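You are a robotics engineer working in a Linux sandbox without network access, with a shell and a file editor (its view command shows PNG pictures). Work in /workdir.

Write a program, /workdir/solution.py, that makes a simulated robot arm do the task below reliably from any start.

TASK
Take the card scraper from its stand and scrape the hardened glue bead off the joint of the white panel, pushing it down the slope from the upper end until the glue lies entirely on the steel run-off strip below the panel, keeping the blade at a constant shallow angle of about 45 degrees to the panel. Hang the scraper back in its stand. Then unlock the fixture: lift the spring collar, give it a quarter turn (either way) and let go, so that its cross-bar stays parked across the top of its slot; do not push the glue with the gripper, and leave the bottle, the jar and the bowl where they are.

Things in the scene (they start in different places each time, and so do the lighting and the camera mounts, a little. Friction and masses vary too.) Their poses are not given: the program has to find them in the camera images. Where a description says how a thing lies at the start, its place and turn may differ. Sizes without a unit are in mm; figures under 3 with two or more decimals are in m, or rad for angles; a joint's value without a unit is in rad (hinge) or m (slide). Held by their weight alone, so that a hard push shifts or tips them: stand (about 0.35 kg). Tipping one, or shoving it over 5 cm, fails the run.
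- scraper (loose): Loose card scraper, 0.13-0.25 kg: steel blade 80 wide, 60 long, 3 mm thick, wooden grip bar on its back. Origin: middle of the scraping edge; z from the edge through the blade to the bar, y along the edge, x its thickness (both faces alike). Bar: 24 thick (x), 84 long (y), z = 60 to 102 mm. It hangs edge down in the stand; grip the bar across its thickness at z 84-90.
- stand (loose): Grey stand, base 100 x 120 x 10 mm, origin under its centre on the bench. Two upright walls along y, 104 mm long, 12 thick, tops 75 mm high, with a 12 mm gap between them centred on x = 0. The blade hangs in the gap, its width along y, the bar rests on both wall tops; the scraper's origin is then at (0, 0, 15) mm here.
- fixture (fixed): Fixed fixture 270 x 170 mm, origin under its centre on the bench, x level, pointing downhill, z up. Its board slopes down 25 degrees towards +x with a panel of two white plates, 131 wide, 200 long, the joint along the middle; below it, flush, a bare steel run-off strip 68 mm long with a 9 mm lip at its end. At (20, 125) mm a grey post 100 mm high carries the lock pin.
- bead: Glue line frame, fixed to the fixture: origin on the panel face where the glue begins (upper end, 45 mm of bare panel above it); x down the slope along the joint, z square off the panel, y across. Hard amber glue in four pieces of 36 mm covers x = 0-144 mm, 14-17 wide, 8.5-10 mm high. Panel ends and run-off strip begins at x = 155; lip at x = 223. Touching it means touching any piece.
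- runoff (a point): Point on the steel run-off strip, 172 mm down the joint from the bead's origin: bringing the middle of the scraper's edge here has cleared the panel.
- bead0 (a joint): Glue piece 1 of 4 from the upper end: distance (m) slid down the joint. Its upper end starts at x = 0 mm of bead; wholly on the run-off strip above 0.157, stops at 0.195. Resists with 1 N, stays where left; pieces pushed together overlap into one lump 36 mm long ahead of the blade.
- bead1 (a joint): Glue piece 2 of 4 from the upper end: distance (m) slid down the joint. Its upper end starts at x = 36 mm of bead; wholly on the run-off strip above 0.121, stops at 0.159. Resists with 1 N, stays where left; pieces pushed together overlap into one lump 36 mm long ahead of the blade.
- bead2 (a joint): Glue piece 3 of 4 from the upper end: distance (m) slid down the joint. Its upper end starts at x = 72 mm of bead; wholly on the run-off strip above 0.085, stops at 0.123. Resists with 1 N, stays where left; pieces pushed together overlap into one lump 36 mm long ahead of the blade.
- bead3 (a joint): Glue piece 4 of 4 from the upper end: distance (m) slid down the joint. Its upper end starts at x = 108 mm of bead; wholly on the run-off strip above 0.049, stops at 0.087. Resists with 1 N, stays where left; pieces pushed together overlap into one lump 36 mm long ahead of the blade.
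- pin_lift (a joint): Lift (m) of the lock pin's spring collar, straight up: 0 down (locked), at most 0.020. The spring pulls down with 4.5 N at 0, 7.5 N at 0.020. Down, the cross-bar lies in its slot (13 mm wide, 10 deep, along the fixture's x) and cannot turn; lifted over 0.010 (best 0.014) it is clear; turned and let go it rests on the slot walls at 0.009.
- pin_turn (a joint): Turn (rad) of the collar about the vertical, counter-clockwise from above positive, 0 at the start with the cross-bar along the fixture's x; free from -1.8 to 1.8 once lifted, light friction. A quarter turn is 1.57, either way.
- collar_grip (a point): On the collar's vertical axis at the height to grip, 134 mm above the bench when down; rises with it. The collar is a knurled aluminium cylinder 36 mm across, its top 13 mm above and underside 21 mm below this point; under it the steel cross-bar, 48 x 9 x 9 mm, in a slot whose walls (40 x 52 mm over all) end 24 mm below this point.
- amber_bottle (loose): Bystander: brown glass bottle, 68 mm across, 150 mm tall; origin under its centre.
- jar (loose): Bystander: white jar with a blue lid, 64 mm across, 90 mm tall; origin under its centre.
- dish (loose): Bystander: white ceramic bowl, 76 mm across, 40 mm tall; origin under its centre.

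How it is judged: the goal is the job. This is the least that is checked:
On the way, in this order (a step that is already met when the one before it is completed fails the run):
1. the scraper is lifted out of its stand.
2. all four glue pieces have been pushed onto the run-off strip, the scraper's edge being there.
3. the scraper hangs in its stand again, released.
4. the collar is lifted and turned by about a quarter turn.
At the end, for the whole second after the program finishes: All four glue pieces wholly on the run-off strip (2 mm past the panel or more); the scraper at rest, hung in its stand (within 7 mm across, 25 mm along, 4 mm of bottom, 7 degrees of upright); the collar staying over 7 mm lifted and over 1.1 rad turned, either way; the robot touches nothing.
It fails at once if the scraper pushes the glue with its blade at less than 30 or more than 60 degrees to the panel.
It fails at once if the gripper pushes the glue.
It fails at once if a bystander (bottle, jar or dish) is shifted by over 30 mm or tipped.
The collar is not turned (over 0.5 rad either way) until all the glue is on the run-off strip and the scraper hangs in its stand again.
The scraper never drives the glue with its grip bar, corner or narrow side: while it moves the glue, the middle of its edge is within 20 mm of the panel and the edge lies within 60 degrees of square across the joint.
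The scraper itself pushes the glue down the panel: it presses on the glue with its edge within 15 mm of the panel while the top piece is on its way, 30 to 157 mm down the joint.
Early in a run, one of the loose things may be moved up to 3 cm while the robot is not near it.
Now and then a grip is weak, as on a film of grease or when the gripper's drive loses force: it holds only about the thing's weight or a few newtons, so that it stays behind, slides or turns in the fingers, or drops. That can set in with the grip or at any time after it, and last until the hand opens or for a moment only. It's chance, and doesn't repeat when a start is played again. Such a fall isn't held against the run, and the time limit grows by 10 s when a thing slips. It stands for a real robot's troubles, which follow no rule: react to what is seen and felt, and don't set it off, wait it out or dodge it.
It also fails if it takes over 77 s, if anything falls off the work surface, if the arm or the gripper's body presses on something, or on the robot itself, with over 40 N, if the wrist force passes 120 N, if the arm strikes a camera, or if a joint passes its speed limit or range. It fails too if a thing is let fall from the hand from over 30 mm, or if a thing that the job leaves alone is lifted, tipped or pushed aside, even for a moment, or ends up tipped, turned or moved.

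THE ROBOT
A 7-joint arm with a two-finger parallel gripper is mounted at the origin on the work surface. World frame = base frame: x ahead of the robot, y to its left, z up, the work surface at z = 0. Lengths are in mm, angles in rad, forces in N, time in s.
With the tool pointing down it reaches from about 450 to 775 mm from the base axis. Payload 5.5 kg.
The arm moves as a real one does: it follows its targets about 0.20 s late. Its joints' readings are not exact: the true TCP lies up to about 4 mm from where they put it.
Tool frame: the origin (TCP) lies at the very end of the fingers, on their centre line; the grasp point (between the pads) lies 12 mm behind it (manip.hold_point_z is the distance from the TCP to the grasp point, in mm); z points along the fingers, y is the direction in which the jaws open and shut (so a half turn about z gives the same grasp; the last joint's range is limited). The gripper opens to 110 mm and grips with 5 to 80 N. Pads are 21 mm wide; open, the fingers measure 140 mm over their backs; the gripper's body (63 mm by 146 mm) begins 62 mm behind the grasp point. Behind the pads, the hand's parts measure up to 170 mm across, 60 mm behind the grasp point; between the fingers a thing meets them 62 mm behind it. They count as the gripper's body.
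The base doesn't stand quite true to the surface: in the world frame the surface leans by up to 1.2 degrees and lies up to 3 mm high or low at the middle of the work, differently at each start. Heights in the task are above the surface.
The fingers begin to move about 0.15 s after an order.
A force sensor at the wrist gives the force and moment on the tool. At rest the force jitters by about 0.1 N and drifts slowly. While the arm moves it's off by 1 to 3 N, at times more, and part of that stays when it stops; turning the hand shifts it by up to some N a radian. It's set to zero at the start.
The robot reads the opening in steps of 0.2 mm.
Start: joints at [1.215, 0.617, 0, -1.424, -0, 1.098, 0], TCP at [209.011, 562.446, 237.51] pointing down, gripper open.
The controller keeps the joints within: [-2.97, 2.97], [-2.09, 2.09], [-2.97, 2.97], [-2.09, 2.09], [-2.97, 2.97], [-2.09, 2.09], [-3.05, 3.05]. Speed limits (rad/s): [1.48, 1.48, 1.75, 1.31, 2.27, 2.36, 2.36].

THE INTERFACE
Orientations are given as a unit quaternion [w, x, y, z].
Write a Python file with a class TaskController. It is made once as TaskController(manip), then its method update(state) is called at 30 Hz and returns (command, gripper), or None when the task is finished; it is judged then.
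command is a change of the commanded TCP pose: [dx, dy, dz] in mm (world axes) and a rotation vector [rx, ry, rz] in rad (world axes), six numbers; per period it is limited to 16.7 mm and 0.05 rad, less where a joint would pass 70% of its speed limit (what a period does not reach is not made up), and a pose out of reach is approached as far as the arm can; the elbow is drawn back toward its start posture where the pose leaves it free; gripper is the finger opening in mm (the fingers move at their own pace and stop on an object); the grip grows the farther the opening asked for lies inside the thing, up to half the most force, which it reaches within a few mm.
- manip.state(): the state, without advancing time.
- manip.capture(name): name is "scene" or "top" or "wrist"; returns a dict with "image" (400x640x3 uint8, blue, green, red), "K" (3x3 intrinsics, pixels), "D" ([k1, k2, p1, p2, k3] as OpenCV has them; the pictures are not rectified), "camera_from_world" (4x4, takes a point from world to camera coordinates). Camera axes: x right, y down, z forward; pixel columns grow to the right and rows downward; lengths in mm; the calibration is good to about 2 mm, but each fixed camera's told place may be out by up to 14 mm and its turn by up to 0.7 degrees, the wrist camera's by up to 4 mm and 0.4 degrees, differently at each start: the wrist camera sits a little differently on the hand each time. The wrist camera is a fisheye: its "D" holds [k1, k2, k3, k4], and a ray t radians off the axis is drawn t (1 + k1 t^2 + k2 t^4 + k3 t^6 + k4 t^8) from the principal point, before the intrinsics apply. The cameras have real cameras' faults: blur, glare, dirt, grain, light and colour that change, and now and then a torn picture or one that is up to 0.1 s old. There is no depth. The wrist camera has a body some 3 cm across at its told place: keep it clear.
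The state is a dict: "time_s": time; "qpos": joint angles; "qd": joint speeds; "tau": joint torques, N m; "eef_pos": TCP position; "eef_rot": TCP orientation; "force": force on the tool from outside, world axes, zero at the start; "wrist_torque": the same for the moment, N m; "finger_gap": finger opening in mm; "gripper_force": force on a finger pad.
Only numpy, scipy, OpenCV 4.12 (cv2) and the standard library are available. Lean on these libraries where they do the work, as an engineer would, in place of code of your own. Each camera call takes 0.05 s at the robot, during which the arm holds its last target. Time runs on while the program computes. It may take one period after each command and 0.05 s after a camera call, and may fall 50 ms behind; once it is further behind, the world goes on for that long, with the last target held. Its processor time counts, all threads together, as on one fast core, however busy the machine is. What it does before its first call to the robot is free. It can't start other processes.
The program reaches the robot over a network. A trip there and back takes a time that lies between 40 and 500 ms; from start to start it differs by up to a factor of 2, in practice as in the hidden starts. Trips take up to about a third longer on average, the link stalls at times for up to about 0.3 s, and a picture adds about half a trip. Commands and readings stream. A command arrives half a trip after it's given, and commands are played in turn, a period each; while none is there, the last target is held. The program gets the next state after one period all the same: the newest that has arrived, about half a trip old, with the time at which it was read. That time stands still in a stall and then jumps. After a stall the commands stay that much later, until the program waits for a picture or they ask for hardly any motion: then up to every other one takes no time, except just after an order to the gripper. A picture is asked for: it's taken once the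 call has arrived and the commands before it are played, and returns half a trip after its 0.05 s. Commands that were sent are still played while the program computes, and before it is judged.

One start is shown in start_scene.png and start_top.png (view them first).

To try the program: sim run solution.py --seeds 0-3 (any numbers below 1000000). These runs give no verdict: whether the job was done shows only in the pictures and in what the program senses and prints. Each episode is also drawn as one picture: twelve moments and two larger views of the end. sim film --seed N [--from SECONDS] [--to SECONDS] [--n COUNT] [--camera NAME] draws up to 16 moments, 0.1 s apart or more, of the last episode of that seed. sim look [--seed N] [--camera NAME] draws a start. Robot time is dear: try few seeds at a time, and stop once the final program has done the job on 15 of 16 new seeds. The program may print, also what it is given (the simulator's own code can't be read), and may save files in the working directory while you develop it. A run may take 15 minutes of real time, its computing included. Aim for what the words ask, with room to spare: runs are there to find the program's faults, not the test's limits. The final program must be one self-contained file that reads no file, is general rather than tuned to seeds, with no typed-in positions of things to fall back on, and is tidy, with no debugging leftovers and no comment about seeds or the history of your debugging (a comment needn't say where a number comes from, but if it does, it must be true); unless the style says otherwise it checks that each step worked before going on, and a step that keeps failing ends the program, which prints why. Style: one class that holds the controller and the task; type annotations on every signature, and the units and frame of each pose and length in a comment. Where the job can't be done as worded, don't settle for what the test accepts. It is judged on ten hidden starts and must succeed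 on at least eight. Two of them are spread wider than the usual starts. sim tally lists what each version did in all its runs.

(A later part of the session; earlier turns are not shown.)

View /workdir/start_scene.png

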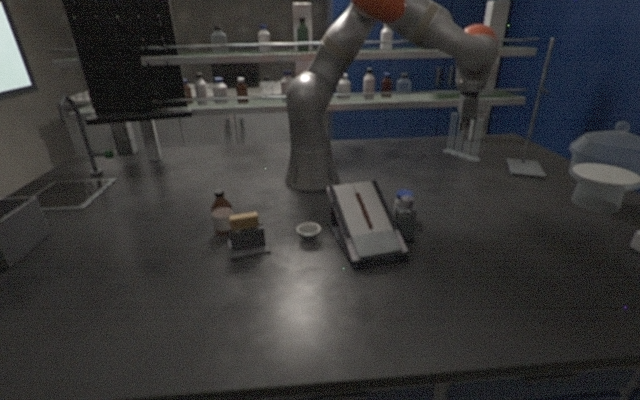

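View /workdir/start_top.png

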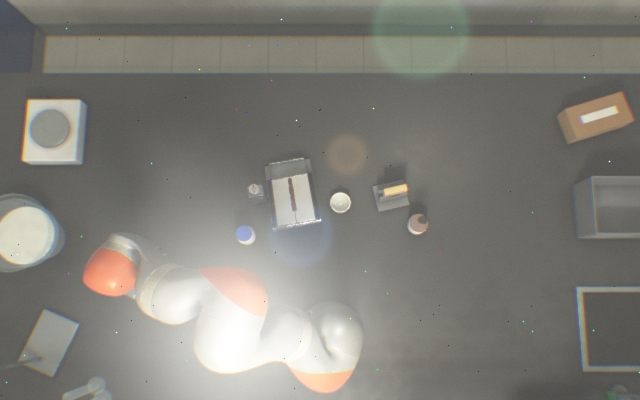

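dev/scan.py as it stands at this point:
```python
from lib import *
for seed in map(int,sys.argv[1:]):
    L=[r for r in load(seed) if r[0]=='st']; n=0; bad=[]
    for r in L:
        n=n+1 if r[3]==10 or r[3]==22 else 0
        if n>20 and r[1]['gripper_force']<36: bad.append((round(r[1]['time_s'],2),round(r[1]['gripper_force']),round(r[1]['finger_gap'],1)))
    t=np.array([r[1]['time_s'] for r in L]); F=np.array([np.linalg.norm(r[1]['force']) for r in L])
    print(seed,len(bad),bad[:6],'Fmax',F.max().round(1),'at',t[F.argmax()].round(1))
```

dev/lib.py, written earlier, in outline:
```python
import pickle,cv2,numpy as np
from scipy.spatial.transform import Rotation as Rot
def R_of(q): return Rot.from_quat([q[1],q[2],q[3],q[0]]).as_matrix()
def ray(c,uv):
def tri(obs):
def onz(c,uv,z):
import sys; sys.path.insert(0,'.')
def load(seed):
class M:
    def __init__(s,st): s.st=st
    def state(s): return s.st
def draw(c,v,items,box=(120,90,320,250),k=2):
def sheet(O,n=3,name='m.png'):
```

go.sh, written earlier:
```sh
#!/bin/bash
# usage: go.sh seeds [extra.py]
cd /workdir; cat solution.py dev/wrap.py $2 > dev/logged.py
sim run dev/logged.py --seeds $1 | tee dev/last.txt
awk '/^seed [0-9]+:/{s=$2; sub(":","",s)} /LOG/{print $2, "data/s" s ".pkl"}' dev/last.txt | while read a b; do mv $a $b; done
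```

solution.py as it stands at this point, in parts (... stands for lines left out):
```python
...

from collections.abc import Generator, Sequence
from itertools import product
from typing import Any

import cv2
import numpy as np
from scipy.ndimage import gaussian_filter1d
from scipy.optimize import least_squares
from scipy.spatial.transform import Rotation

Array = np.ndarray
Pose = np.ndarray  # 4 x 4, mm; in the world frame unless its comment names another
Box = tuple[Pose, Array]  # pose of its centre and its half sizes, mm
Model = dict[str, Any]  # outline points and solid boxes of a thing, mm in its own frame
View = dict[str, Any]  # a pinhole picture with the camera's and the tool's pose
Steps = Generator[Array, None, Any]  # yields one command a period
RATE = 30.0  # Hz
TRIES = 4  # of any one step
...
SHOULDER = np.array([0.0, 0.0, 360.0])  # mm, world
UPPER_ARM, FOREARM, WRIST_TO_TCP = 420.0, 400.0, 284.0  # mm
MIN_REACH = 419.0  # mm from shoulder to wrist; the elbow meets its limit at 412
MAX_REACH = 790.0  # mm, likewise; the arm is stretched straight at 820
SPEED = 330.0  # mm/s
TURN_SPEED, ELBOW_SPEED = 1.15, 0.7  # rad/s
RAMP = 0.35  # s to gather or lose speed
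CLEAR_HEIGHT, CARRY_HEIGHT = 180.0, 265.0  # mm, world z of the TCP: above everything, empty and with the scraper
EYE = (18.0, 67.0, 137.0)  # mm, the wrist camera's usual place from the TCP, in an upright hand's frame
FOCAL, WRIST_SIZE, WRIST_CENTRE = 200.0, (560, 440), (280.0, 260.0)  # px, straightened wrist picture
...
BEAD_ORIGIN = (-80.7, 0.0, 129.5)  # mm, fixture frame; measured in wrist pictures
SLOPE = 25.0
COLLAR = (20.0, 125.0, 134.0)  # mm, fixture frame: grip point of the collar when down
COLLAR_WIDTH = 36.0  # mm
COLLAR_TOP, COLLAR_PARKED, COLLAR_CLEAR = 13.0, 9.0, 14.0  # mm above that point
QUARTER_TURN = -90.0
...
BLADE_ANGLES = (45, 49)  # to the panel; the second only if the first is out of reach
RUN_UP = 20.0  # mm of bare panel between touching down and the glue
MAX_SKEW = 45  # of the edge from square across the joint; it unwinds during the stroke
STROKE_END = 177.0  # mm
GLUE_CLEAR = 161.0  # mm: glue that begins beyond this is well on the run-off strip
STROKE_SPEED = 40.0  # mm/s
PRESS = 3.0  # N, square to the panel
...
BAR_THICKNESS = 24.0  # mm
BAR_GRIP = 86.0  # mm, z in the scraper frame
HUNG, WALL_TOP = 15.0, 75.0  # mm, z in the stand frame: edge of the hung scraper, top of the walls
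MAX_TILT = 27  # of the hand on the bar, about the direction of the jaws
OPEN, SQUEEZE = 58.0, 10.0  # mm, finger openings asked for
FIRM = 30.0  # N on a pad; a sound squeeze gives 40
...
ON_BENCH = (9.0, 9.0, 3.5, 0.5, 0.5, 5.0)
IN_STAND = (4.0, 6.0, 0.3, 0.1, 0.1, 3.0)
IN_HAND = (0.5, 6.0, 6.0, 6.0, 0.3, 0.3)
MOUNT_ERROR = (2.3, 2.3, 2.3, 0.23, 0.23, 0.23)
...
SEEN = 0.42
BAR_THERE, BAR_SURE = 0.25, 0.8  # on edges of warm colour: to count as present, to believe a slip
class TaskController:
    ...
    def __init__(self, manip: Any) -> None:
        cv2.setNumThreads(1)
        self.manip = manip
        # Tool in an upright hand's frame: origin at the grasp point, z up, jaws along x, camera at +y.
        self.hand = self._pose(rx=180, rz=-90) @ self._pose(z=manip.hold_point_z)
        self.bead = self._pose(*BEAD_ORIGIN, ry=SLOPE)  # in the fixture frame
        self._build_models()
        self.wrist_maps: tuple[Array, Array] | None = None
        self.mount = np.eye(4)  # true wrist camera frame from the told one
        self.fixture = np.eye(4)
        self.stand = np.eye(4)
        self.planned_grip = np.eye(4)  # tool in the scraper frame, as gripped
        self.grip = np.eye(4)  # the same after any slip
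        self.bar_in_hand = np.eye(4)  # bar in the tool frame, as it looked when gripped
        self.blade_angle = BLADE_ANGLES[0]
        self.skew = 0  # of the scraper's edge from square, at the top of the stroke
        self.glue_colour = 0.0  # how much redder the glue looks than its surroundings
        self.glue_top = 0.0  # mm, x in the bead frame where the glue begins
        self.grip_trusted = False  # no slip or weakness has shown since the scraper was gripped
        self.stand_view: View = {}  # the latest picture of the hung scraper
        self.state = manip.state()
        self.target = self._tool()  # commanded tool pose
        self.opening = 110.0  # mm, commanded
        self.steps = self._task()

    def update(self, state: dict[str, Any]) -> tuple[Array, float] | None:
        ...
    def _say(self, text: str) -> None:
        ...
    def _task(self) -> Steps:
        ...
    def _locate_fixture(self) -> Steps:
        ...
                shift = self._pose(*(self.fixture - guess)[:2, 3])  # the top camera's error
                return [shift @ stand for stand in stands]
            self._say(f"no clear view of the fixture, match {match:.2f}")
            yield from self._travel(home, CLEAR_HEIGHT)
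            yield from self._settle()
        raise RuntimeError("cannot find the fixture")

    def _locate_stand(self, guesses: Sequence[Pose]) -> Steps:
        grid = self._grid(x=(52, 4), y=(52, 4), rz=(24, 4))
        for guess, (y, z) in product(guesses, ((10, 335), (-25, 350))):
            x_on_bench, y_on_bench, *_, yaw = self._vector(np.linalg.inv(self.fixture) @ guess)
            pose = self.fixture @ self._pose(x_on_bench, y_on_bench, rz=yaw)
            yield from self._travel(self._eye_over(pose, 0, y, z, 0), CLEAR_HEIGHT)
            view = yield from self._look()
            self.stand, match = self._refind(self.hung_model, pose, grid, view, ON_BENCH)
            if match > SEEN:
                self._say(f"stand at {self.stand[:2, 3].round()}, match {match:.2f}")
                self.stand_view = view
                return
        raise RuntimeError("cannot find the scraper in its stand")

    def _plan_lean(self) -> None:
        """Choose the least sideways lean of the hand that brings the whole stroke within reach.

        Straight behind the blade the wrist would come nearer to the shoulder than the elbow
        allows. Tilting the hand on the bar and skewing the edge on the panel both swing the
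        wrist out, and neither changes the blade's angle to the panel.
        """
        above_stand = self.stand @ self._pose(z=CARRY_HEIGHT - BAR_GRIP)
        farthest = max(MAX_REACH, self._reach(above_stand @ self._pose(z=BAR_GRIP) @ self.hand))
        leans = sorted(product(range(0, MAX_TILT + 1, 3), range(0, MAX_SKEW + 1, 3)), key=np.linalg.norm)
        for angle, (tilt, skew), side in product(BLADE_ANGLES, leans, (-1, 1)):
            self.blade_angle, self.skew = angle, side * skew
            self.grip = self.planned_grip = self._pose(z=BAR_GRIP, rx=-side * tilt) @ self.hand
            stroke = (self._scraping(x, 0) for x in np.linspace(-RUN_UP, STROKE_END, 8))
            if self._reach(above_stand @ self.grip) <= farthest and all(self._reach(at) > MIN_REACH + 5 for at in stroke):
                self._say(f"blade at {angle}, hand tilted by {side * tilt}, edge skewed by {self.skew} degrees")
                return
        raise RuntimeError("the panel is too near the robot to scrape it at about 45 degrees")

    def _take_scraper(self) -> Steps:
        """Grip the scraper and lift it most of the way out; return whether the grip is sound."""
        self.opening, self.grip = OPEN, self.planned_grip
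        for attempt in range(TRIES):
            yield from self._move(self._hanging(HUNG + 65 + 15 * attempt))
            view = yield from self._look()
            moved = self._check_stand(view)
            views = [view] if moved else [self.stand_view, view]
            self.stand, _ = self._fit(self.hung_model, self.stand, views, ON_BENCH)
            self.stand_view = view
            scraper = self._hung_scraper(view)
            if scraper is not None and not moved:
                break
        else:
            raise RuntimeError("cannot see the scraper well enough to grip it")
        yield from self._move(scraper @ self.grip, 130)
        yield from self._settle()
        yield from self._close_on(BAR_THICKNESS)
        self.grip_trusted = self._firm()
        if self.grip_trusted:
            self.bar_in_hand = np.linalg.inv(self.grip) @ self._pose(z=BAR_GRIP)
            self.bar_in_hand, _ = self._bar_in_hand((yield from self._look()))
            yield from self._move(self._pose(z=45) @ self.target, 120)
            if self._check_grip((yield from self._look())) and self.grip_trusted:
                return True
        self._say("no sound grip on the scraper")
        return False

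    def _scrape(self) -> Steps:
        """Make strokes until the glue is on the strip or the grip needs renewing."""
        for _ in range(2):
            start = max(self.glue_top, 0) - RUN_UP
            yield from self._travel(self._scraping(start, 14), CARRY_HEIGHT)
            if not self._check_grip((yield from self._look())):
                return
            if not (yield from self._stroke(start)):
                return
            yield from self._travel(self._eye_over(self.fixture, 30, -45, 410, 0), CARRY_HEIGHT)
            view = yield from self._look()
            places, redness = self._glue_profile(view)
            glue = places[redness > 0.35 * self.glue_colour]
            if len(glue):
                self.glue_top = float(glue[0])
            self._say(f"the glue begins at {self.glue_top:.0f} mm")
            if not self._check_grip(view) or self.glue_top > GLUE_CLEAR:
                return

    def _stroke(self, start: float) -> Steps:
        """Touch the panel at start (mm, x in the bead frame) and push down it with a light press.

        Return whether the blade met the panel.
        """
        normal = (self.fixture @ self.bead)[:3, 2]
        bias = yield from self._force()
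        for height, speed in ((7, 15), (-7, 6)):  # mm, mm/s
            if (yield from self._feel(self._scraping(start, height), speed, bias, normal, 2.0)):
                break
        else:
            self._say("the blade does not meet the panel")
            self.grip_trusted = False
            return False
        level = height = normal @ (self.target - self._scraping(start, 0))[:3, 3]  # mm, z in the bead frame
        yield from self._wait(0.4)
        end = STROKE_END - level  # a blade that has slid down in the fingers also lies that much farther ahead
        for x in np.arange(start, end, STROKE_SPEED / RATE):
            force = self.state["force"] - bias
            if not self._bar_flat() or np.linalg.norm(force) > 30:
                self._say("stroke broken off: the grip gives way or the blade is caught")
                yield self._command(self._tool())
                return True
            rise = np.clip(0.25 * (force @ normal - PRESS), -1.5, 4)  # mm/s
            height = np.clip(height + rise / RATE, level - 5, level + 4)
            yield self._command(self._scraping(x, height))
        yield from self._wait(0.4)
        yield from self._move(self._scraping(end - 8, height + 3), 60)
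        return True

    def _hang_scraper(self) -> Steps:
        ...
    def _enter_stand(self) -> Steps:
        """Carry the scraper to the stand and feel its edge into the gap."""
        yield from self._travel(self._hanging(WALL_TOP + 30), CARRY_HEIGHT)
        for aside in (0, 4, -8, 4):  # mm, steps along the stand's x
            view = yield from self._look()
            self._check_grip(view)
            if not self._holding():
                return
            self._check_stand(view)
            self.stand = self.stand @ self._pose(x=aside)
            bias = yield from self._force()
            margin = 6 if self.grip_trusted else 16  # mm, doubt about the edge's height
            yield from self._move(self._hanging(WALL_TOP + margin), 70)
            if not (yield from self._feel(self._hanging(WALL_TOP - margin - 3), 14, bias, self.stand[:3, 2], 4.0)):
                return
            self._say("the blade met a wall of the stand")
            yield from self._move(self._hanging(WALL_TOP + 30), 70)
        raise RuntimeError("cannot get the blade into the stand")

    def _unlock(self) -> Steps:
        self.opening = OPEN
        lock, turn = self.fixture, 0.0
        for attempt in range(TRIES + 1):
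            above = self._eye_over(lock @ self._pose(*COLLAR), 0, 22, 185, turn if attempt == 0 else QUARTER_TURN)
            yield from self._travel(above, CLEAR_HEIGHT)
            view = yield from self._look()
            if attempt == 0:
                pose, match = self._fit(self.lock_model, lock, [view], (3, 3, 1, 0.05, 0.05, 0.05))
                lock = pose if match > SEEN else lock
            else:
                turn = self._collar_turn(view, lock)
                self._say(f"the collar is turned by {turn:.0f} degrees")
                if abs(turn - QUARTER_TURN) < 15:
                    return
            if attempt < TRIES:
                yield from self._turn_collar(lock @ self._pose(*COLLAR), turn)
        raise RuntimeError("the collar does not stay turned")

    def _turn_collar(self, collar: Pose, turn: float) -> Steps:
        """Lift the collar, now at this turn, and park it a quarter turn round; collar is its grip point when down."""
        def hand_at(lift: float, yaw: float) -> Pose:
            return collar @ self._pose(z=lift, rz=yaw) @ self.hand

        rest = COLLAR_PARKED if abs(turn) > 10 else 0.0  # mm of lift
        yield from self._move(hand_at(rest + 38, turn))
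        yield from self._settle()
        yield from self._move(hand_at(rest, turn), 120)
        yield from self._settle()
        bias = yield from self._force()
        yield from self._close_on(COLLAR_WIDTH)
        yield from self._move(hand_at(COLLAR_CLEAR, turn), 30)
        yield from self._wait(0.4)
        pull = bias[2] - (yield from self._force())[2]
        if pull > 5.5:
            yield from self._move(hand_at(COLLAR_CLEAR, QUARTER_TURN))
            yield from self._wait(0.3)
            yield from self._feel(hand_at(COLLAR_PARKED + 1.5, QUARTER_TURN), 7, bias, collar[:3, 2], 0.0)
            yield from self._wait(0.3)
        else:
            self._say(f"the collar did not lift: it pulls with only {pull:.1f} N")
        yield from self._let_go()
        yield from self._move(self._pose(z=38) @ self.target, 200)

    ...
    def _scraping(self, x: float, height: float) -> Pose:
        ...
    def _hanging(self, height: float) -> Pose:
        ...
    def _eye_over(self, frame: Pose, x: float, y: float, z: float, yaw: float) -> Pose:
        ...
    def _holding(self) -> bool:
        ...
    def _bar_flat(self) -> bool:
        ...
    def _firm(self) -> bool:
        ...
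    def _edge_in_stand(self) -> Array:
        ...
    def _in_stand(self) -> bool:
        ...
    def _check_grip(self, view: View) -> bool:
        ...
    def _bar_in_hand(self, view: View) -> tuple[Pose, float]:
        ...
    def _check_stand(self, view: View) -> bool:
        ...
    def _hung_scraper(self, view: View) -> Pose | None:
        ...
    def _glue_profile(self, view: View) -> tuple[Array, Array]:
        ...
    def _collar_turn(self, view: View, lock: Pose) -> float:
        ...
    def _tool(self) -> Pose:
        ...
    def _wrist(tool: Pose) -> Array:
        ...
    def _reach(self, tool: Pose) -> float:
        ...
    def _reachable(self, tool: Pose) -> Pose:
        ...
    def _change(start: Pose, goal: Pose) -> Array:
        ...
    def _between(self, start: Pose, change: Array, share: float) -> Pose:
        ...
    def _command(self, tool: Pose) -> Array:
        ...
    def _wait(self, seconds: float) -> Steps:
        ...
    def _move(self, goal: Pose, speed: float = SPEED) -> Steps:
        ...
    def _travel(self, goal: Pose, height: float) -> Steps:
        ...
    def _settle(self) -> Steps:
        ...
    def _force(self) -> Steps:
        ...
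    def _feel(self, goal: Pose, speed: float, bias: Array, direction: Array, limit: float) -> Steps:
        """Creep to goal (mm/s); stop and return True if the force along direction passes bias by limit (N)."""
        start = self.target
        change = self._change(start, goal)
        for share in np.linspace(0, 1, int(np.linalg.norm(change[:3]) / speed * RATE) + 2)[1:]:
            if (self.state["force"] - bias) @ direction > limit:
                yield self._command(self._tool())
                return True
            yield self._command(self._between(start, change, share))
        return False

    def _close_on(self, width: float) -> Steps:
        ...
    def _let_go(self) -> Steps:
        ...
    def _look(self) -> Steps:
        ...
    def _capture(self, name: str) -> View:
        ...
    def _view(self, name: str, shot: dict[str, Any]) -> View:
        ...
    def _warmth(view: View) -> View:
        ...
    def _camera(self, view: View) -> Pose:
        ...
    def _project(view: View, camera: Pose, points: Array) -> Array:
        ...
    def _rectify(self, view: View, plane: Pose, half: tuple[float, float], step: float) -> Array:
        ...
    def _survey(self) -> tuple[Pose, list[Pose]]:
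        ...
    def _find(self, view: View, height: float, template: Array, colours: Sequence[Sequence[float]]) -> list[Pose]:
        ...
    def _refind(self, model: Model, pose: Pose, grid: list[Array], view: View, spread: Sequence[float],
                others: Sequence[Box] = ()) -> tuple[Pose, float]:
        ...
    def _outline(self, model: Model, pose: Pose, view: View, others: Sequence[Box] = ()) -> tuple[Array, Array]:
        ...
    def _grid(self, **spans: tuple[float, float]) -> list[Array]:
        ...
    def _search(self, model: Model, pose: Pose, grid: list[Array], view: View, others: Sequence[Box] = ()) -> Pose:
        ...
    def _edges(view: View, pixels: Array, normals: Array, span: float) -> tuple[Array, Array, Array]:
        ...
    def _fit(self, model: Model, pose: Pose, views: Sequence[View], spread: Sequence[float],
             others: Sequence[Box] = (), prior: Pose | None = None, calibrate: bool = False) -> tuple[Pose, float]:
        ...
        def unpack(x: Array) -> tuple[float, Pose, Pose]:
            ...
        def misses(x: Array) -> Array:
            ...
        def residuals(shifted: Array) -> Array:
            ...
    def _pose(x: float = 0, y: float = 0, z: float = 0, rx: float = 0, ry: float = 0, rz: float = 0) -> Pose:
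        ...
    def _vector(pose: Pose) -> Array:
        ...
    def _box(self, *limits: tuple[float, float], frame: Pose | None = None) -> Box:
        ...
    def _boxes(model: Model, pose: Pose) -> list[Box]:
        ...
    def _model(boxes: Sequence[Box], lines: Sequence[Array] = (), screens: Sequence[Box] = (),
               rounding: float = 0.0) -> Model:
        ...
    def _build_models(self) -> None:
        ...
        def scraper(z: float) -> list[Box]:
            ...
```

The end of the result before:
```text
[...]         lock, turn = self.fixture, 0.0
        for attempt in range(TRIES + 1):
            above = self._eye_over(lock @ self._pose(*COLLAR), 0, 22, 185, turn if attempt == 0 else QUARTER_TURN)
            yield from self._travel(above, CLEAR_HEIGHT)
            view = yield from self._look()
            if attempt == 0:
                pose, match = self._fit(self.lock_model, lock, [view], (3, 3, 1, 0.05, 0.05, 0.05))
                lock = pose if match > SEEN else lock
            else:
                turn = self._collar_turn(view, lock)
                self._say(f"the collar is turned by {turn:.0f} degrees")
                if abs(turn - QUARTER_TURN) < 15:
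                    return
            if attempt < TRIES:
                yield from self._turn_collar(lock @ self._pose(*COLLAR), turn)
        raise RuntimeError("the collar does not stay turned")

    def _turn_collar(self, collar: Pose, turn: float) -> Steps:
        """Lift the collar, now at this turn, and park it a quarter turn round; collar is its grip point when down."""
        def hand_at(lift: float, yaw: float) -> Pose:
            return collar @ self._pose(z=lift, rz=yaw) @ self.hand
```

```bash
cd /workdir; python3 - <<'E'
s=open('solution.py').read()
def rep(a,b,n=1):
    global s
    assert s.count(a)==n,(a,s.count(a)); s=s.replace(a,b)
rep('''            if self._reach(above_stand @ self.grip) <= farthest and all(self._reach(at) > MIN_REACH + 5 for at in stroke):
''','''            if (self._reach(above_stand @ self.grip) <= farthest
                    and all(self._reach(tool) > MIN_REACH + 5 for tool in stroke)):
''')
rep('''        for aside in (0, 4, -8, 4):  # mm, steps along the stand's x
            view = yield from self._look()
            self._check_grip(view)
            if not self._holding():
                return
            self._check_stand(view)
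            self.stand = self.stand @ self._pose(x=aside)
''','''        view = yield from self._look()
        self._check_grip(view)
        if not self._holding():
            return
        self._check_stand(view)
        seen = self.stand
        for aside in (0, 4, -4):  # mm, along the stand's x
            self.stand = seen @ self._pose(x=aside)
            if aside:
                yield from self._move(self._hanging(WALL_TOP + 30), 70)
                yield from self._settle()
''')
rep('''            self._say("the blade met a wall of the stand")
            yield from self._move(self._hanging(WALL_TOP + 30), 70)
''','''            self._say("the blade met a wall of the stand")
''')
rep('''            if not (yield from self._stroke(start)):
                return
''','''            reached = yield from self._stroke(start)
            if reached is None:
                return
''')
rep('''            glue = places[redness > 0.35 * self.glue_colour]
            if len(glue):
                self.glue_top = float(glue[0])
            self._say(f"the glue begins at {self.glue_top:.0f} mm")
''','''            glue = places[binary_opening(redness > 0.35 * self.glue_colour, np.ones(10))]
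            if len(glue):
                self.glue_top = float(glue[0])
                self._say(f"the glue begins at {self.glue_top:.0f} mm")
            else:
                self.glue_top = max(self.glue_top, reached)
                self._say(f"no glue shows on the panel; the stroke ended at {reached:.0f} mm")
''')
rep("import gaussian_filter1d","import binary_opening, gaussian_filter1d")
rep("Return whether the blade met the panel.","Return the x that the edge reached, or None if it did not meet the panel.")
rep('''            self.grip_trusted = False
            return False
        level''','''            self.grip_trusted = False
            return None
        level''')
rep('''                yield self._command(self._tool())
                return True
            rise''','''                yield self._command(self._tool())
                return max(x - RUN_UP, start)  # the arm lags its target
            rise''')
rep('''height + 3), 60)
        return True''','''height + 3), 60)
        return STROKE_END''')
rep('''        self.fixture = np.eye(4)
        self.stand = np.eye(4)
''','''        self.fixture = np.eye(4)  # world frame
        self.stand = np.eye(4)  # world frame
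''')
rep("self.target = self._tool()  # commanded tool pose","self.target = self._tool()  # commanded tool pose, world frame")
rep('''    def _locate_stand(self, guesses: Sequence[Pose]) -> Steps:
''','''    def _locate_stand(self, guesses: Sequence[Pose]) -> Steps:
        """Look down on each guess in turn until the stand is seen with the scraper in it."""
''')
rep("product(guesses, ((10, 335), (-25, 350))):","product(guesses, ((10, 335), (-25, 350))):  # mm, camera in the stand frame")
rep('''    def _unlock(self) -> Steps:
        self.opening = OPEN
        lock, turn = self.fixture, 0.0
''','''    def _unlock(self) -> Steps:
        """Turn the collar until its top shows that it stays a quarter turn round."""
        self.opening = OPEN
        lock, turn = self.fixture, 0.0  # the fixture's pose as seen from above the collar; the collar's turn
''')
rep('''            rise = np''','''            rise = np''')
rep('''    def _turn_collar(self, collar: Pose, turn: float) -> Steps:
        """Lift the collar, now at this turn, and park it a quarter turn round; collar is its grip point when down."""''','''    def _turn_collar(self, collar: Pose, turn: float) -> Steps:
        """Lift the collar from its present turn and park it a quarter turn round; collar is its pose when down."""''')
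open('solution.py','w').write(s)
E
awk 'length>120' solution.py; sim run solution.py --seeds 100-107 | tee dev/val1.txt | grep -v -e printed -e drawn
```

```text
seed 100: ran (47.95 s, 0.82 s of it while the program computed)
  peaks (forces smoothed over 0.04 s; joint_speed as a share of its limit): {'wrist_N': 13.3, 'joint_speed': 0.48}
      6.2 s  fixture at [ 510. -225.], match 0.69
      8.0 s  stand at [577.  92.], match 0.69
      8.0 s  blade at 45, hand tilted by -15, edge skewed by -15 degrees
     26.0 s  the glue begins at 176 mm
     35.3 s  the scraper hangs [-0.1  0.6] mm off centre
     46.6 s  the collar is turned by -90 degrees
seed 101: ran (47.44 s, 0.89 s of it while the program computed)
  peaks (forces smoothed over 0.04 s; joint_speed as a share of its limit): {'wrist_N': 14.71, 'joint_speed': 0.45}
      5.2 s  fixture at [607. 173.], match 0.74
      7.4 s  stand at [ 610. -175.], match 0.78
      7.4 s  blade at 45, hand tilted by 0, edge skewed by 0 degrees
     25.9 s  the glue begins at 177 mm
     34.2 s  the scraper hangs [-0.   0.3] mm off centre
     46.1 s  the collar is turned by -92 degrees
seed 102: ran (49.93 s, 0.88 s of it while the program computed)
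  peaks (forces smoothed over 0.04 s; joint_speed as a share of its limit): {'wrist_N': 14.75, 'joint_speed': 0.48}
      6.2 s  fixture at [ 475. -222.], match 0.65
      8.3 s  stand at [588. 173.], match 0.83
      8.3 s  blade at 45, hand tilted by -12, edge skewed by -15 degrees
     27.4 s  the glue begins at 179 mm
     36.6 s  the scraper hangs [-0.3  0. ] mm off centre
     48.6 s  the collar is turned by -90 degrees
seed 103: ran (50.68 s, 0.88 s of it while the program computed)
  peaks (forces smoothed over 0.04 s; joint_speed as a share of its limit): {'wrist_N': 14.72, 'joint_speed': 0.61}
      4.9 s  fixture at [536. 147.], match 0.67
      7.0 s  stand at [ 468. -158.], match 0.85
      7.0 s  blade at 45, hand tilted by 18, edge skewed by 18 degrees
     28.3 s  the glue begins at 178 mm
     36.7 s  the scraper hangs [ 0.  -0.1] mm off centre
     49.4 s  the collar is turned by -90 degrees
seed 104: ran (51.93 s, 0.94 s of it while the program computed)
  peaks (forces smoothed over 0.04 s; joint_speed as a share of its limit): {'wrist_N': 14.02, 'joint_speed': 0.47}
      6.0 s  fixture at [ 582. -215.], match 0.63
      8.4 s  stand at [638. 278.], match 0.77
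      8.4 s  blade at 45, hand tilted by 0, edge skewed by -3 degrees
     28.7 s  the glue begins at 176 mm
     38.4 s  the scraper hangs [-0.6  0. ] mm off centre
     50.6 s  the collar is turned by -90 degrees
seed 105: ran (48.53 s, 0.78 s of it while the program computed)
  peaks (forces smoothed over 0.04 s; joint_speed as a share of its limit): {'wrist_N': 14.42, 'joint_speed': 0.46}
      5.6 s  fixture at [ 604. -117.], match 0.66
      7.4 s  stand at [526. 206.], match 0.74
      7.4 s  blade at 45, hand tilted by 0, edge skewed by -3 degrees
     26.4 s  the glue begins at 176 mm
     35.4 s  the scraper hangs [0.6 0.1] mm off centre
     47.2 s  the collar is turned by -90 degrees
seed 106: ran (49.98 s, 0.86 s of it while the program computed)
  peaks (forces smoothed over 0.04 s; joint_speed as a share of its limit): {'wrist_N': 12.93, 'joint_speed': 0.62}
      5.8 s  fixture at [529. 116.], match 0.67
      7.9 s  stand at [ 533. -221.], match 0.89
      7.9 s  blade at 45, hand tilted by 15, edge skewed by 15 degrees
     28.4 s  the glue begins at 179 mm
     36.8 s  the scraper hangs [ 0.3 -0.3] mm off centre
     48.7 s  the collar is turned by -90 degrees
seed 107: ran (54.33 s, 1.1 s of it while the program computed)
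  peaks (forces smoothed over 0.04 s; joint_speed as a share of its limit): {'wrist_N': 10.35, 'joint_speed': 0.49}
      6.5 s  fixture at [ 517. -283.], match 0.69
      8.4 s  stand at [587.  65.], match 0.70
      8.4 s  blade at 45, hand tilted by 0, edge skewed by 0 degrees
     12.9 s  the scraper has left the hand
     12.9 s  no sound grip on the scraper
     14.3 s  the scraper hangs [-0.  -1.7] mm off centre
     32.2 s  the glue begins at 173 mm
     41.4 s  the scraper hangs [0.2 0.3] mm off centre
     53.0 s  the collar is turned by -90 degrees
8 run
```

```bash
cd /workdir; sim run solution.py --seeds 108-115 | tee dev/val2.txt | grep -v -e printed -e drawn; python3 - <<'E'
import cv2,numpy as np,re
P=re.findall(r'seed (\d+) drawn, picture: (\S+)',open('dev/val1.txt').read()+open('dev/val2.txt').read()); O=[]
for s,p in P:
    I=cv2.imread(p); a=cv2.resize(I[520:620,60:250],None,fx=2,fy=2); b=cv2.resize(I[530:630,960:1150][:0].reshape(0,190,3) if 0 else I[520:620,960:1150],None,fx=2,fy=2)
    a=cv2.resize(I[70:170,60:250],None,fx=2,fy=2); w=I[780:980,180:380]
    T=np.hstack([a,b,w]); cv2.putText(T,s,(5,20),0,.7,(0,255,255),2); O.append(T)
cv2.imwrite('m.png',np.vstack([np.hstack(O[i:i+2]) for i in range(0,16,2)]))
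E
```

View /workdir/m.png

```text
seed 108: ran (47.92 s, 0.97 s of it while the program computed)
  peaks (forces smoothed over 0.04 s; joint_speed as a share of its limit): {'wrist_N': 11.05, 'joint_speed': 0.47}
      5.9 s  fixture at [ 576. -200.], match 0.64
      7.7 s  stand at [559. 106.], match 0.81
      7.7 s  blade at 45, hand tilted by -3, edge skewed by -6 degrees
     26.0 s  the glue begins at 176 mm
     35.0 s  the scraper hangs [-0.1 -0.3] mm off centre
     46.6 s  the collar is turned by -90 degrees
seed 109: ran (49.02 s, 1.05 s of it while the program computed)
  peaks (forces smoothed over 0.04 s; joint_speed as a share of its limit): {'wrist_N': 15.08, 'joint_speed': 0.46}
      5.1 s  fixture at [577. 137.], match 0.71
      7.4 s  stand at [ 668. -201.], match 0.77
      7.4 s  blade at 45, hand tilted by 3, edge skewed by 6 degrees
     26.9 s  the glue begins at 176 mm
     35.6 s  the scraper hangs [0.1 0.1] mm off centre
     47.7 s  the collar is turned by -90 degrees
seed 110: ran (50.54 s, 0.98 s of it while the program computed)
  peaks (forces smoothed over 0.04 s; joint_speed as a share of its limit): {'wrist_N': 24.12, 'joint_speed': 0.69}
      4.9 s  fixture at [532. 158.], match 0.71
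      6.9 s  stand at [509. -94.], match 0.91
      6.9 s  blade at 45, hand tilted by 12, edge skewed by 12 degrees
     28.9 s  the glue begins at 178 mm
     37.3 s  the scraper hangs [ 0.2 -0.1] mm off centre
     49.2 s  the collar is turned by -92 degrees
seed 111: ran (48.01 s, 0.91 s of it while the program computed)
  peaks (forces smoothed over 0.04 s; joint_speed as a share of its limit): {'wrist_N': 13.07, 'joint_speed': 0.47}
      6.2 s  fixture at [ 501. -125.], match 0.71
      8.0 s  stand at [521. 145.], match 0.78
      8.0 s  blade at 45, hand tilted by -15, edge skewed by -15 degrees
     26.5 s  the glue begins at 176 mm
     35.4 s  the scraper hangs [-0.   0.2] mm off centre
     46.7 s  the collar is turned by -90 degrees
seed 112: ran (50.65 s, 0.9 s of it while the program computed)
  peaks (forces smoothed over 0.04 s; joint_speed as a share of its limit): {'wrist_N': 11.54, 'joint_speed': 0.48}
      6.2 s  fixture at [ 549. -273.], match 0.76
      8.5 s  stand at [553. 218.], match 0.61
      8.5 s  blade at 45, hand tilted by -3, edge skewed by -6 degrees
     27.2 s  the glue begins at 177 mm
     36.8 s  the scraper hangs [ 1.1 -0.1] mm off centre
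     49.3 s  the collar is turned by -90 degrees
seed 113: ran (52.08 s, 0.97 s of it while the program computed)
  peaks (forces smoothed over 0.04 s; joint_speed as a share of its limit): {'wrist_N': 12.36, 'joint_speed': 0.49}
      6.4 s  fixture at [ 527. -279.], match 0.67
      8.8 s  stand at [641. 233.], match 0.72
      8.8 s  blade at 45, hand tilted by 0, edge skewed by 0 degrees
     28.6 s  the glue begins at 174 mm
     38.6 s  the scraper hangs [-0.6 -0. ] mm off centre
     50.8 s  the collar is turned by -90 degrees
seed 114: ran (48.87 s, 1.01 s of it while the program computed)
  peaks (forces smoothed over 0.04 s; joint_speed as a share of its limit): {'wrist_N': 13.9, 'joint_speed': 0.59}
      4.6 s  fixture at [483. 239.], match 0.72
      6.9 s  stand at [ 507. -118.], match 0.70
      6.9 s  blade at 45, hand tilted by 12, edge skewed by 12 degrees
     26.6 s  the glue begins at 180 mm
     35.2 s  the scraper hangs [ 0.5 -0.2] mm off centre
     47.5 s  the collar is turned by -90 degrees
seed 115: ran (49.86 s, 1.01 s of it while the program computed)
  peaks (forces smoothed over 0.04 s; joint_speed as a share of its limit): {'wrist_N': 11.01, 'joint_speed': 0.62}
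      5.1 s  fixture at [510. 203.], match 0.69
      7.2 s  stand at [ 524. -122.], match 0.71
      7.2 s  blade at 45, hand tilted by 15, edge skewed by 15 degrees
     27.9 s  the glue begins at 177 mm
     36.5 s  the scraper hangs [-0.2 -0.1] mm off centre
     48.5 s  the collar is turned by -90 degrees
8 run
```

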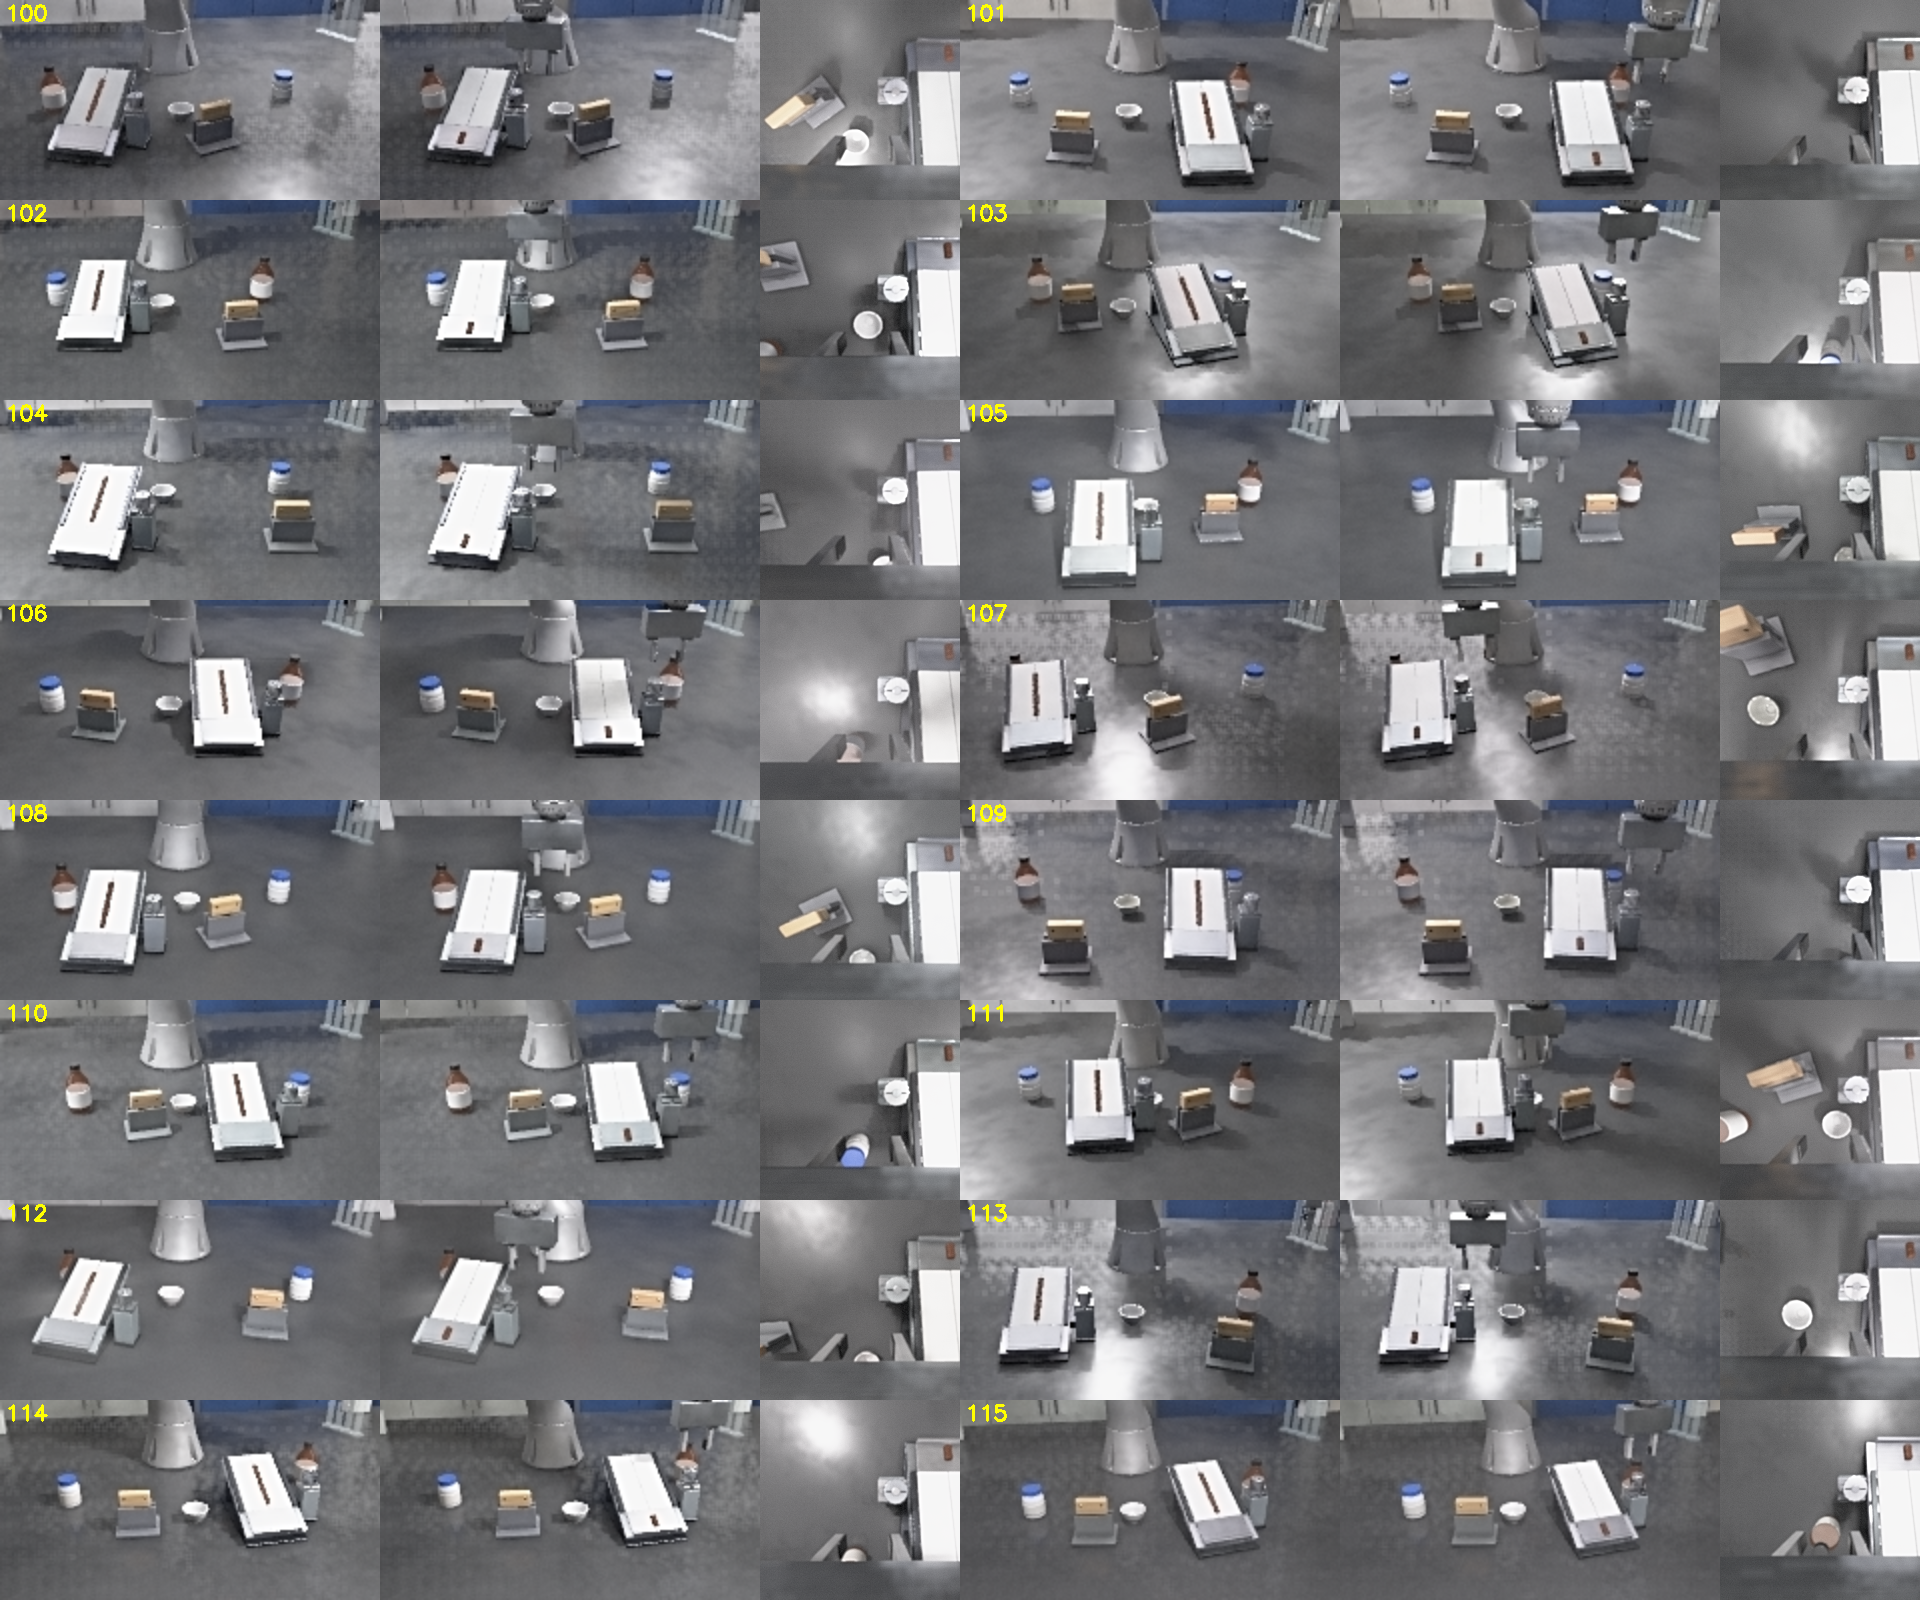

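```bash
cd /workdir; md5sum solution.py; dev/go.sh 110 | head -3; python3 dev/scan.py 110; python3 - <<'E'
import sys; sys.path.insert(0,'dev')
from lib import *
L=[r for r in load(110) if r[0]=='st']
for r in L[::5]:
    s=r[1]
    if 13<s['time_s']<21.5: print(round(s['time_s'],1),s['eef_pos'].round(),(r[2][:3,3]-s['eef_pos']).round(1),s['force'].round(1),(abs(s['qd'])/[1.48,1.48,1.75,1.31,2.27,2.36,2.36]).max().round(2))
print([(round(r[1]['time_s'],1),round(np.linalg.norm(r[1]['force']))) for r in L if np.linalg.norm(r[1]['force'])>12])
E
sim tally | tail -25
```

```text
06ea18778d0202a6c413e39ed0bf0f79  solution.py
seed 110: ran (50.34 s, 0.78 s of it while the program computed)
  peaks (forces smoothed over 0.04 s; joint_speed as a share of its limit): {'wrist_N': 22.69, 'joint_speed': 0.69}
      4.9 s  fixture at [532. 157.], match 0.71
110 0 [] Fmax 22.7 at 42.3
13.1 [466.  20. 265.] [-30.9  81.3   0.1] [ 0.4 -0.6 -0.7] 0.67
13.3 [448.  69. 265.] [-29.2  76.8   0.3] [-1.4  0.5 -1.9] 0.69
13.4 [431. 114. 265.] [-19.6  50.8   0.4] [ 0.   2.4 -0.7] 0.55
13.6 [420. 145. 265.] [-8.4 21.3 -7.2] [-1.4  3.8 -1.5] 0.27
13.8 [415. 156. 261.] [ -3.8   9.6 -26.6] [-0.5  1.4  0. ] 0.11
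13.9 [414. 159. 245.] [ -2.9   7.1 -22.9] [-1.   0.5 -0.4] 0.14
14.1 [414. 159. 230.] [-2.6  6.6 -7.5] [ 0.2  0.4 -2. ] 0.08
14.3 [414. 159. 224.] [-2.4  6.5 -1.6] [-0.1  0.4 -1.5] 0.02
14.4 [414. 159. 223.] [-2.4  6.5 -0.3] [ 0.   0.4 -1.2] 0.0
14.6 [414. 159. 223.] [-2.4  6.4 -0. ] [ 0.   0.3 -1. ] 0.0
14.8 [414. 159. 223.] [-2.4  6.5  0.1] [-0.   0.3 -1.1] 0.0
14.9 [414. 159. 222.] [-2.4  6.4  0.1] [ 0.1  0.5 -1.2] 0.0
15.1 [414. 159. 222.] [-2.3  6.5  0.1] [ 0.   0.4 -1. ] 0.0
15.3 [414. 159. 222.] [-0.   0.2  0. ] [-0.1  0.3 -1. ] 0.0
15.4 [414. 160. 222.] [-1.1  3.1  0. ] [ 0.   0.2 -0.8] 0.01
15.6 [413. 161. 222.] [-1.6  4.6  0.1] [-0.1  0.2 -1.1] 0.04
15.8 [412. 164. 223.] [-0.7  1.8  0. ] [-0.5  0.7 -1.2] 0.04
16.2 [411. 166. 223.] [-0.   0.1  0. ] [-0.1  0.6 -1. ] 0.0
16.3 [411. 166. 223.] [-0.4  0.  -0.9] [-0.1  0.6 -0.9] 0.0
16.5 [411. 166. 222.] [-1.2 -0.  -2.7] [ 0.1  0.7 -0.7] 0.01
16.7 [411. 166. 220.] [-1.5 -0.  -3.3] [ 0.5  0.2 -0.7] 0.02
16.8 [410. 166. 218.] [-1.2 -0.  -2.7] [-0.2  0.9 -0.9] 0.02
17.0 [409. 166. 216.] [-0.7 -0.  -1.7] [-0.1  0.7 -1. ] 0.02
17.2 [408. 166. 215.] [-0.7  0.  -1.5] [ 0.   0.3 -1. ] 0.02
17.3 [408. 166. 214.] [-0.6  0.  -1.4] [-0.3  0.2 -0.9] 0.01
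17.5 [407. 166. 213.] [-0.6  0.  -1.4] [-0.   0.5 -1. ] 0.01
17.7 [407. 166. 213.] [-0.6  0.  -1.4] [ 0.1  0.4 -1.1] 0.01
17.8 [407. 166. 212.] [-0.6  0.  -1.4] [-0.3  0.4 -0.8] 0.02
18.0 [406. 166. 211.] [-0.6  0.  -1.4] [ 0.   0.7 -1.3] 0.01
18.2 [406. 166. 210.] [-0.6  0.  -1.4] [-0.   0.6 -1.2] 0.01
18.3 [405. 166. 209.] [-0.6  0.  -1.4] [-0.2  0.1 -0.7] 0.01
18.5 [405. 166. 208.] [0.  0.  0.3] [ 1.3 -0.2  4.7] 0.01
18.7 [405. 166. 208.] [ 0.  -0.   0.3] [2.1 0.1 2.8] 0.01
18.8 [405. 166. 208.] [-0.  -0.   0.1] [1.2 0.5 0.3] 0.01
19.0 [405. 166. 208.] [ 3.6  0.  -1.7] [ 0.7  0.2 -0. ] 0.0
19.2 [407. 166. 208.] [ 7.9  0.  -3.7] [-0.1  0.5  0.6] 0.04
19.3 [410. 166. 206.] [10.5  0.  -4.9] [0.5 0.4 1.1] 0.05
19.5 [417. 166. 203.] [10.4 -0.2 -4.8] [0.3 0.6 1.5] 0.04
19.7 [421. 166. 201.] [11.9 -0.6 -5.5] [-0.5  0.2  3. ] 0.05
19.8 [427. 166. 199.] [12.3 -0.8 -5.7] [-0.4  0.7  3.9] 0.04
20.0 [433. 165. 196.] [12.2 -0.8 -5.5] [0.3 0.6 4.6] 0.04
20.2 [439. 165. 193.] [12.5 -0.9 -5.7] [0.3 0.3 4.1] 0.04
20.3 [445. 165. 191.] [12.5 -0.8 -5.6] [-0.6  0.6  4.3] 0.04
20.5 [451. 164. 188.] [12.5 -0.8 -5.6] [0.2 0.5 3.3] 0.04
20.7 [457. 164. 186.] [12.6 -0.8 -5.7] [-1.2  0.6  4. ] 0.04
20.8 [463. 163. 183.] [12.6 -0.8 -5.7] [-0.2 -0.1  3.8] 0.04
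21.0 [469. 163. 180.] [12.3 -0.8 -5.5] [-1.2  0.2  3.9] 0.04
21.2 [475. 163. 178.] [12.6 -0.8 -5.7] [-0.9  0.6  4.5] 0.04
21.3 [481. 162. 175.] [12.6 -0.8 -5.7] [-1.1  0.3  4.2] 0.04
[(35.2, 15), (35.3, 19), (35.3, 18), (35.4, 15), (42.3, 23), (42.3, 23), (42.4, 23), (42.4, 23), (42.4, 23), (42.5, 23), (42.5, 22), (42.5, 22), (42.6, 22), (42.6, 21), (42.6, 19), (42.7, 16), (42.7, 14), (42.7, 15), (42.8, 14), (42.8, 15), (42.8, 14), (42.9, 15), (42.9, 14), (42.9, 15), (43.0, 15), (43.0, 15), (43.0, 14), (43.1, 15), (43.1, 15), (43.1, 15), (43.2, 15), (43.2, 15), (43.2, 15), (43.3, 15), (43.3, 15), (43.3, 15), (43.4, 15), (43.4, 15), (43.4, 15), (43.5, 15), (43.5, 15), (43.5, 15), (43.6, 15), (43.6, 15), (43.6, 15), (43.7, 15), (43.7, 15), (43.7, 15), (43.8, 15), (43.8, 15), (43.8, 15), (43.9, 15), (43.9, 15), (43.9, 15), (44.0, 15), (44.0, 15), (44.0, 15), (44.1, 16), (44.1, 15), (44.1, 15), (44.2, 15), (44.2, 15), (44.2, 16), (44.2, 16), (44.3, 16), (44.3, 17), (44.4, 17), (44.4, 18), (44.4, 17), (44.5, 18), (44.5, 18), (44.5, 17), (44.6, 18), (44.6, 18), (44.6, 18), (44.7, 19), (44.7, 18), (44.7, 19), (44.8, 19), (44.8, 19), (44.8, 18), (44.9, 18), (44.9, 18), (44.9, 18), (45.0, 19), (45.0, 19), (45.0, 19), (45.1, 20), (45.1, 20), (45.1, 20), (45.2, 20), (45.2, 20), (45.2, 20), (45.3, 20), (45.3, 20), (45.3, 20), (45.4, 20), (45.4, 20), (45.4, 20), (45.5, 20), (45.5, 20), (45.5, 20), (45.6, 20), (45.6, 20), (45.6, 20), (45.7, 20), (45.7, 20), (45.7, 20), (45.8, 20), (45.8, 20), (45.8, 20), (45.9, 20), (45.9, 20), (45.9, 20), (46.0, 20), (46.0, 20), (46.0, 20), (46.1, 20), (46.1, 20), (46.1, 20), (46.2, 20), (46.2, 20), (46.2, 20), (46.3, 20), (46.3, 20), (46.3, 20), (46.4, 20), (46.4, 20), (46.4, 20), (46.5, 19), (46.5, 20), (46.5, 20), (46.6, 20), (46.6, 20), (46.6, 20), (46.7, 20), (46.7, 20)]
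versions 1-3: 5 runs
version 4, dev/logged.py: 8 runs, on seeds 3-10; peak wrist force 15 N, highest fall 0 mm, largest shift of a thing to be left alone 0 mm
version 5, dev/logged.py: 4 runs, on seeds 11-14; peak wrist force 25 N, highest fall 0 mm, largest shift of a thing to be left alone 0 mm
version 6, dev/logged.py: 1 runs, on seeds 15; peak wrist force 11 N, highest fall 0 mm, largest shift of a thing to be left alone 0 mm
version 7, dev/logged.py: 1 runs, on seeds 16; peak wrist force 32 N, highest fall 0 mm, largest shift of a thing to be left alone 0 mm
version 8, dev/logged.py: 1 runs, on seeds 17; peak wrist force 13 N, highest fall 0 mm, largest shift of a thing to be left alone 0 mm
version 9, dev/logged.py: 8 runs, on seeds 18-25; peak wrist force 16 N, highest fall 0 mm, largest shift of a thing to be left alone 0 mm
version 10, dev/logged.py: 2 runs, on seeds 23-24; peak wrist force 34 N, highest fall 0 mm, largest shift of a thing to be left alone 0 mm
version 11, dev/logged.py: 1 runs, on seeds 26; peak wrist force 33 N, highest fall 66 mm, largest shift of a thing to be left alone 11 mm
version 12, dev/logged.py: 1 runs, on seeds 37; peak wrist force 19 N, highest fall 79 mm, largest shift of a thing to be left alone 0 mm
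version 13, dev/logged.py: 1 runs, on seeds 34; peak wrist force 4 N, highest fall 141 mm, largest shift of a thing to be left alone 0 mm
version 14, solution.py as it stands: 16 runs, on seeds 100-115; peak wrist force 24 N, highest fall 0 mm, largest shift of a thing to be left alone 0 mm
version 15, dev/logged.py: 1 runs, on seeds 110; peak wrist force 23 N, highest fall 0 mm, largest shift of a thing to be left alone 0 mm
```

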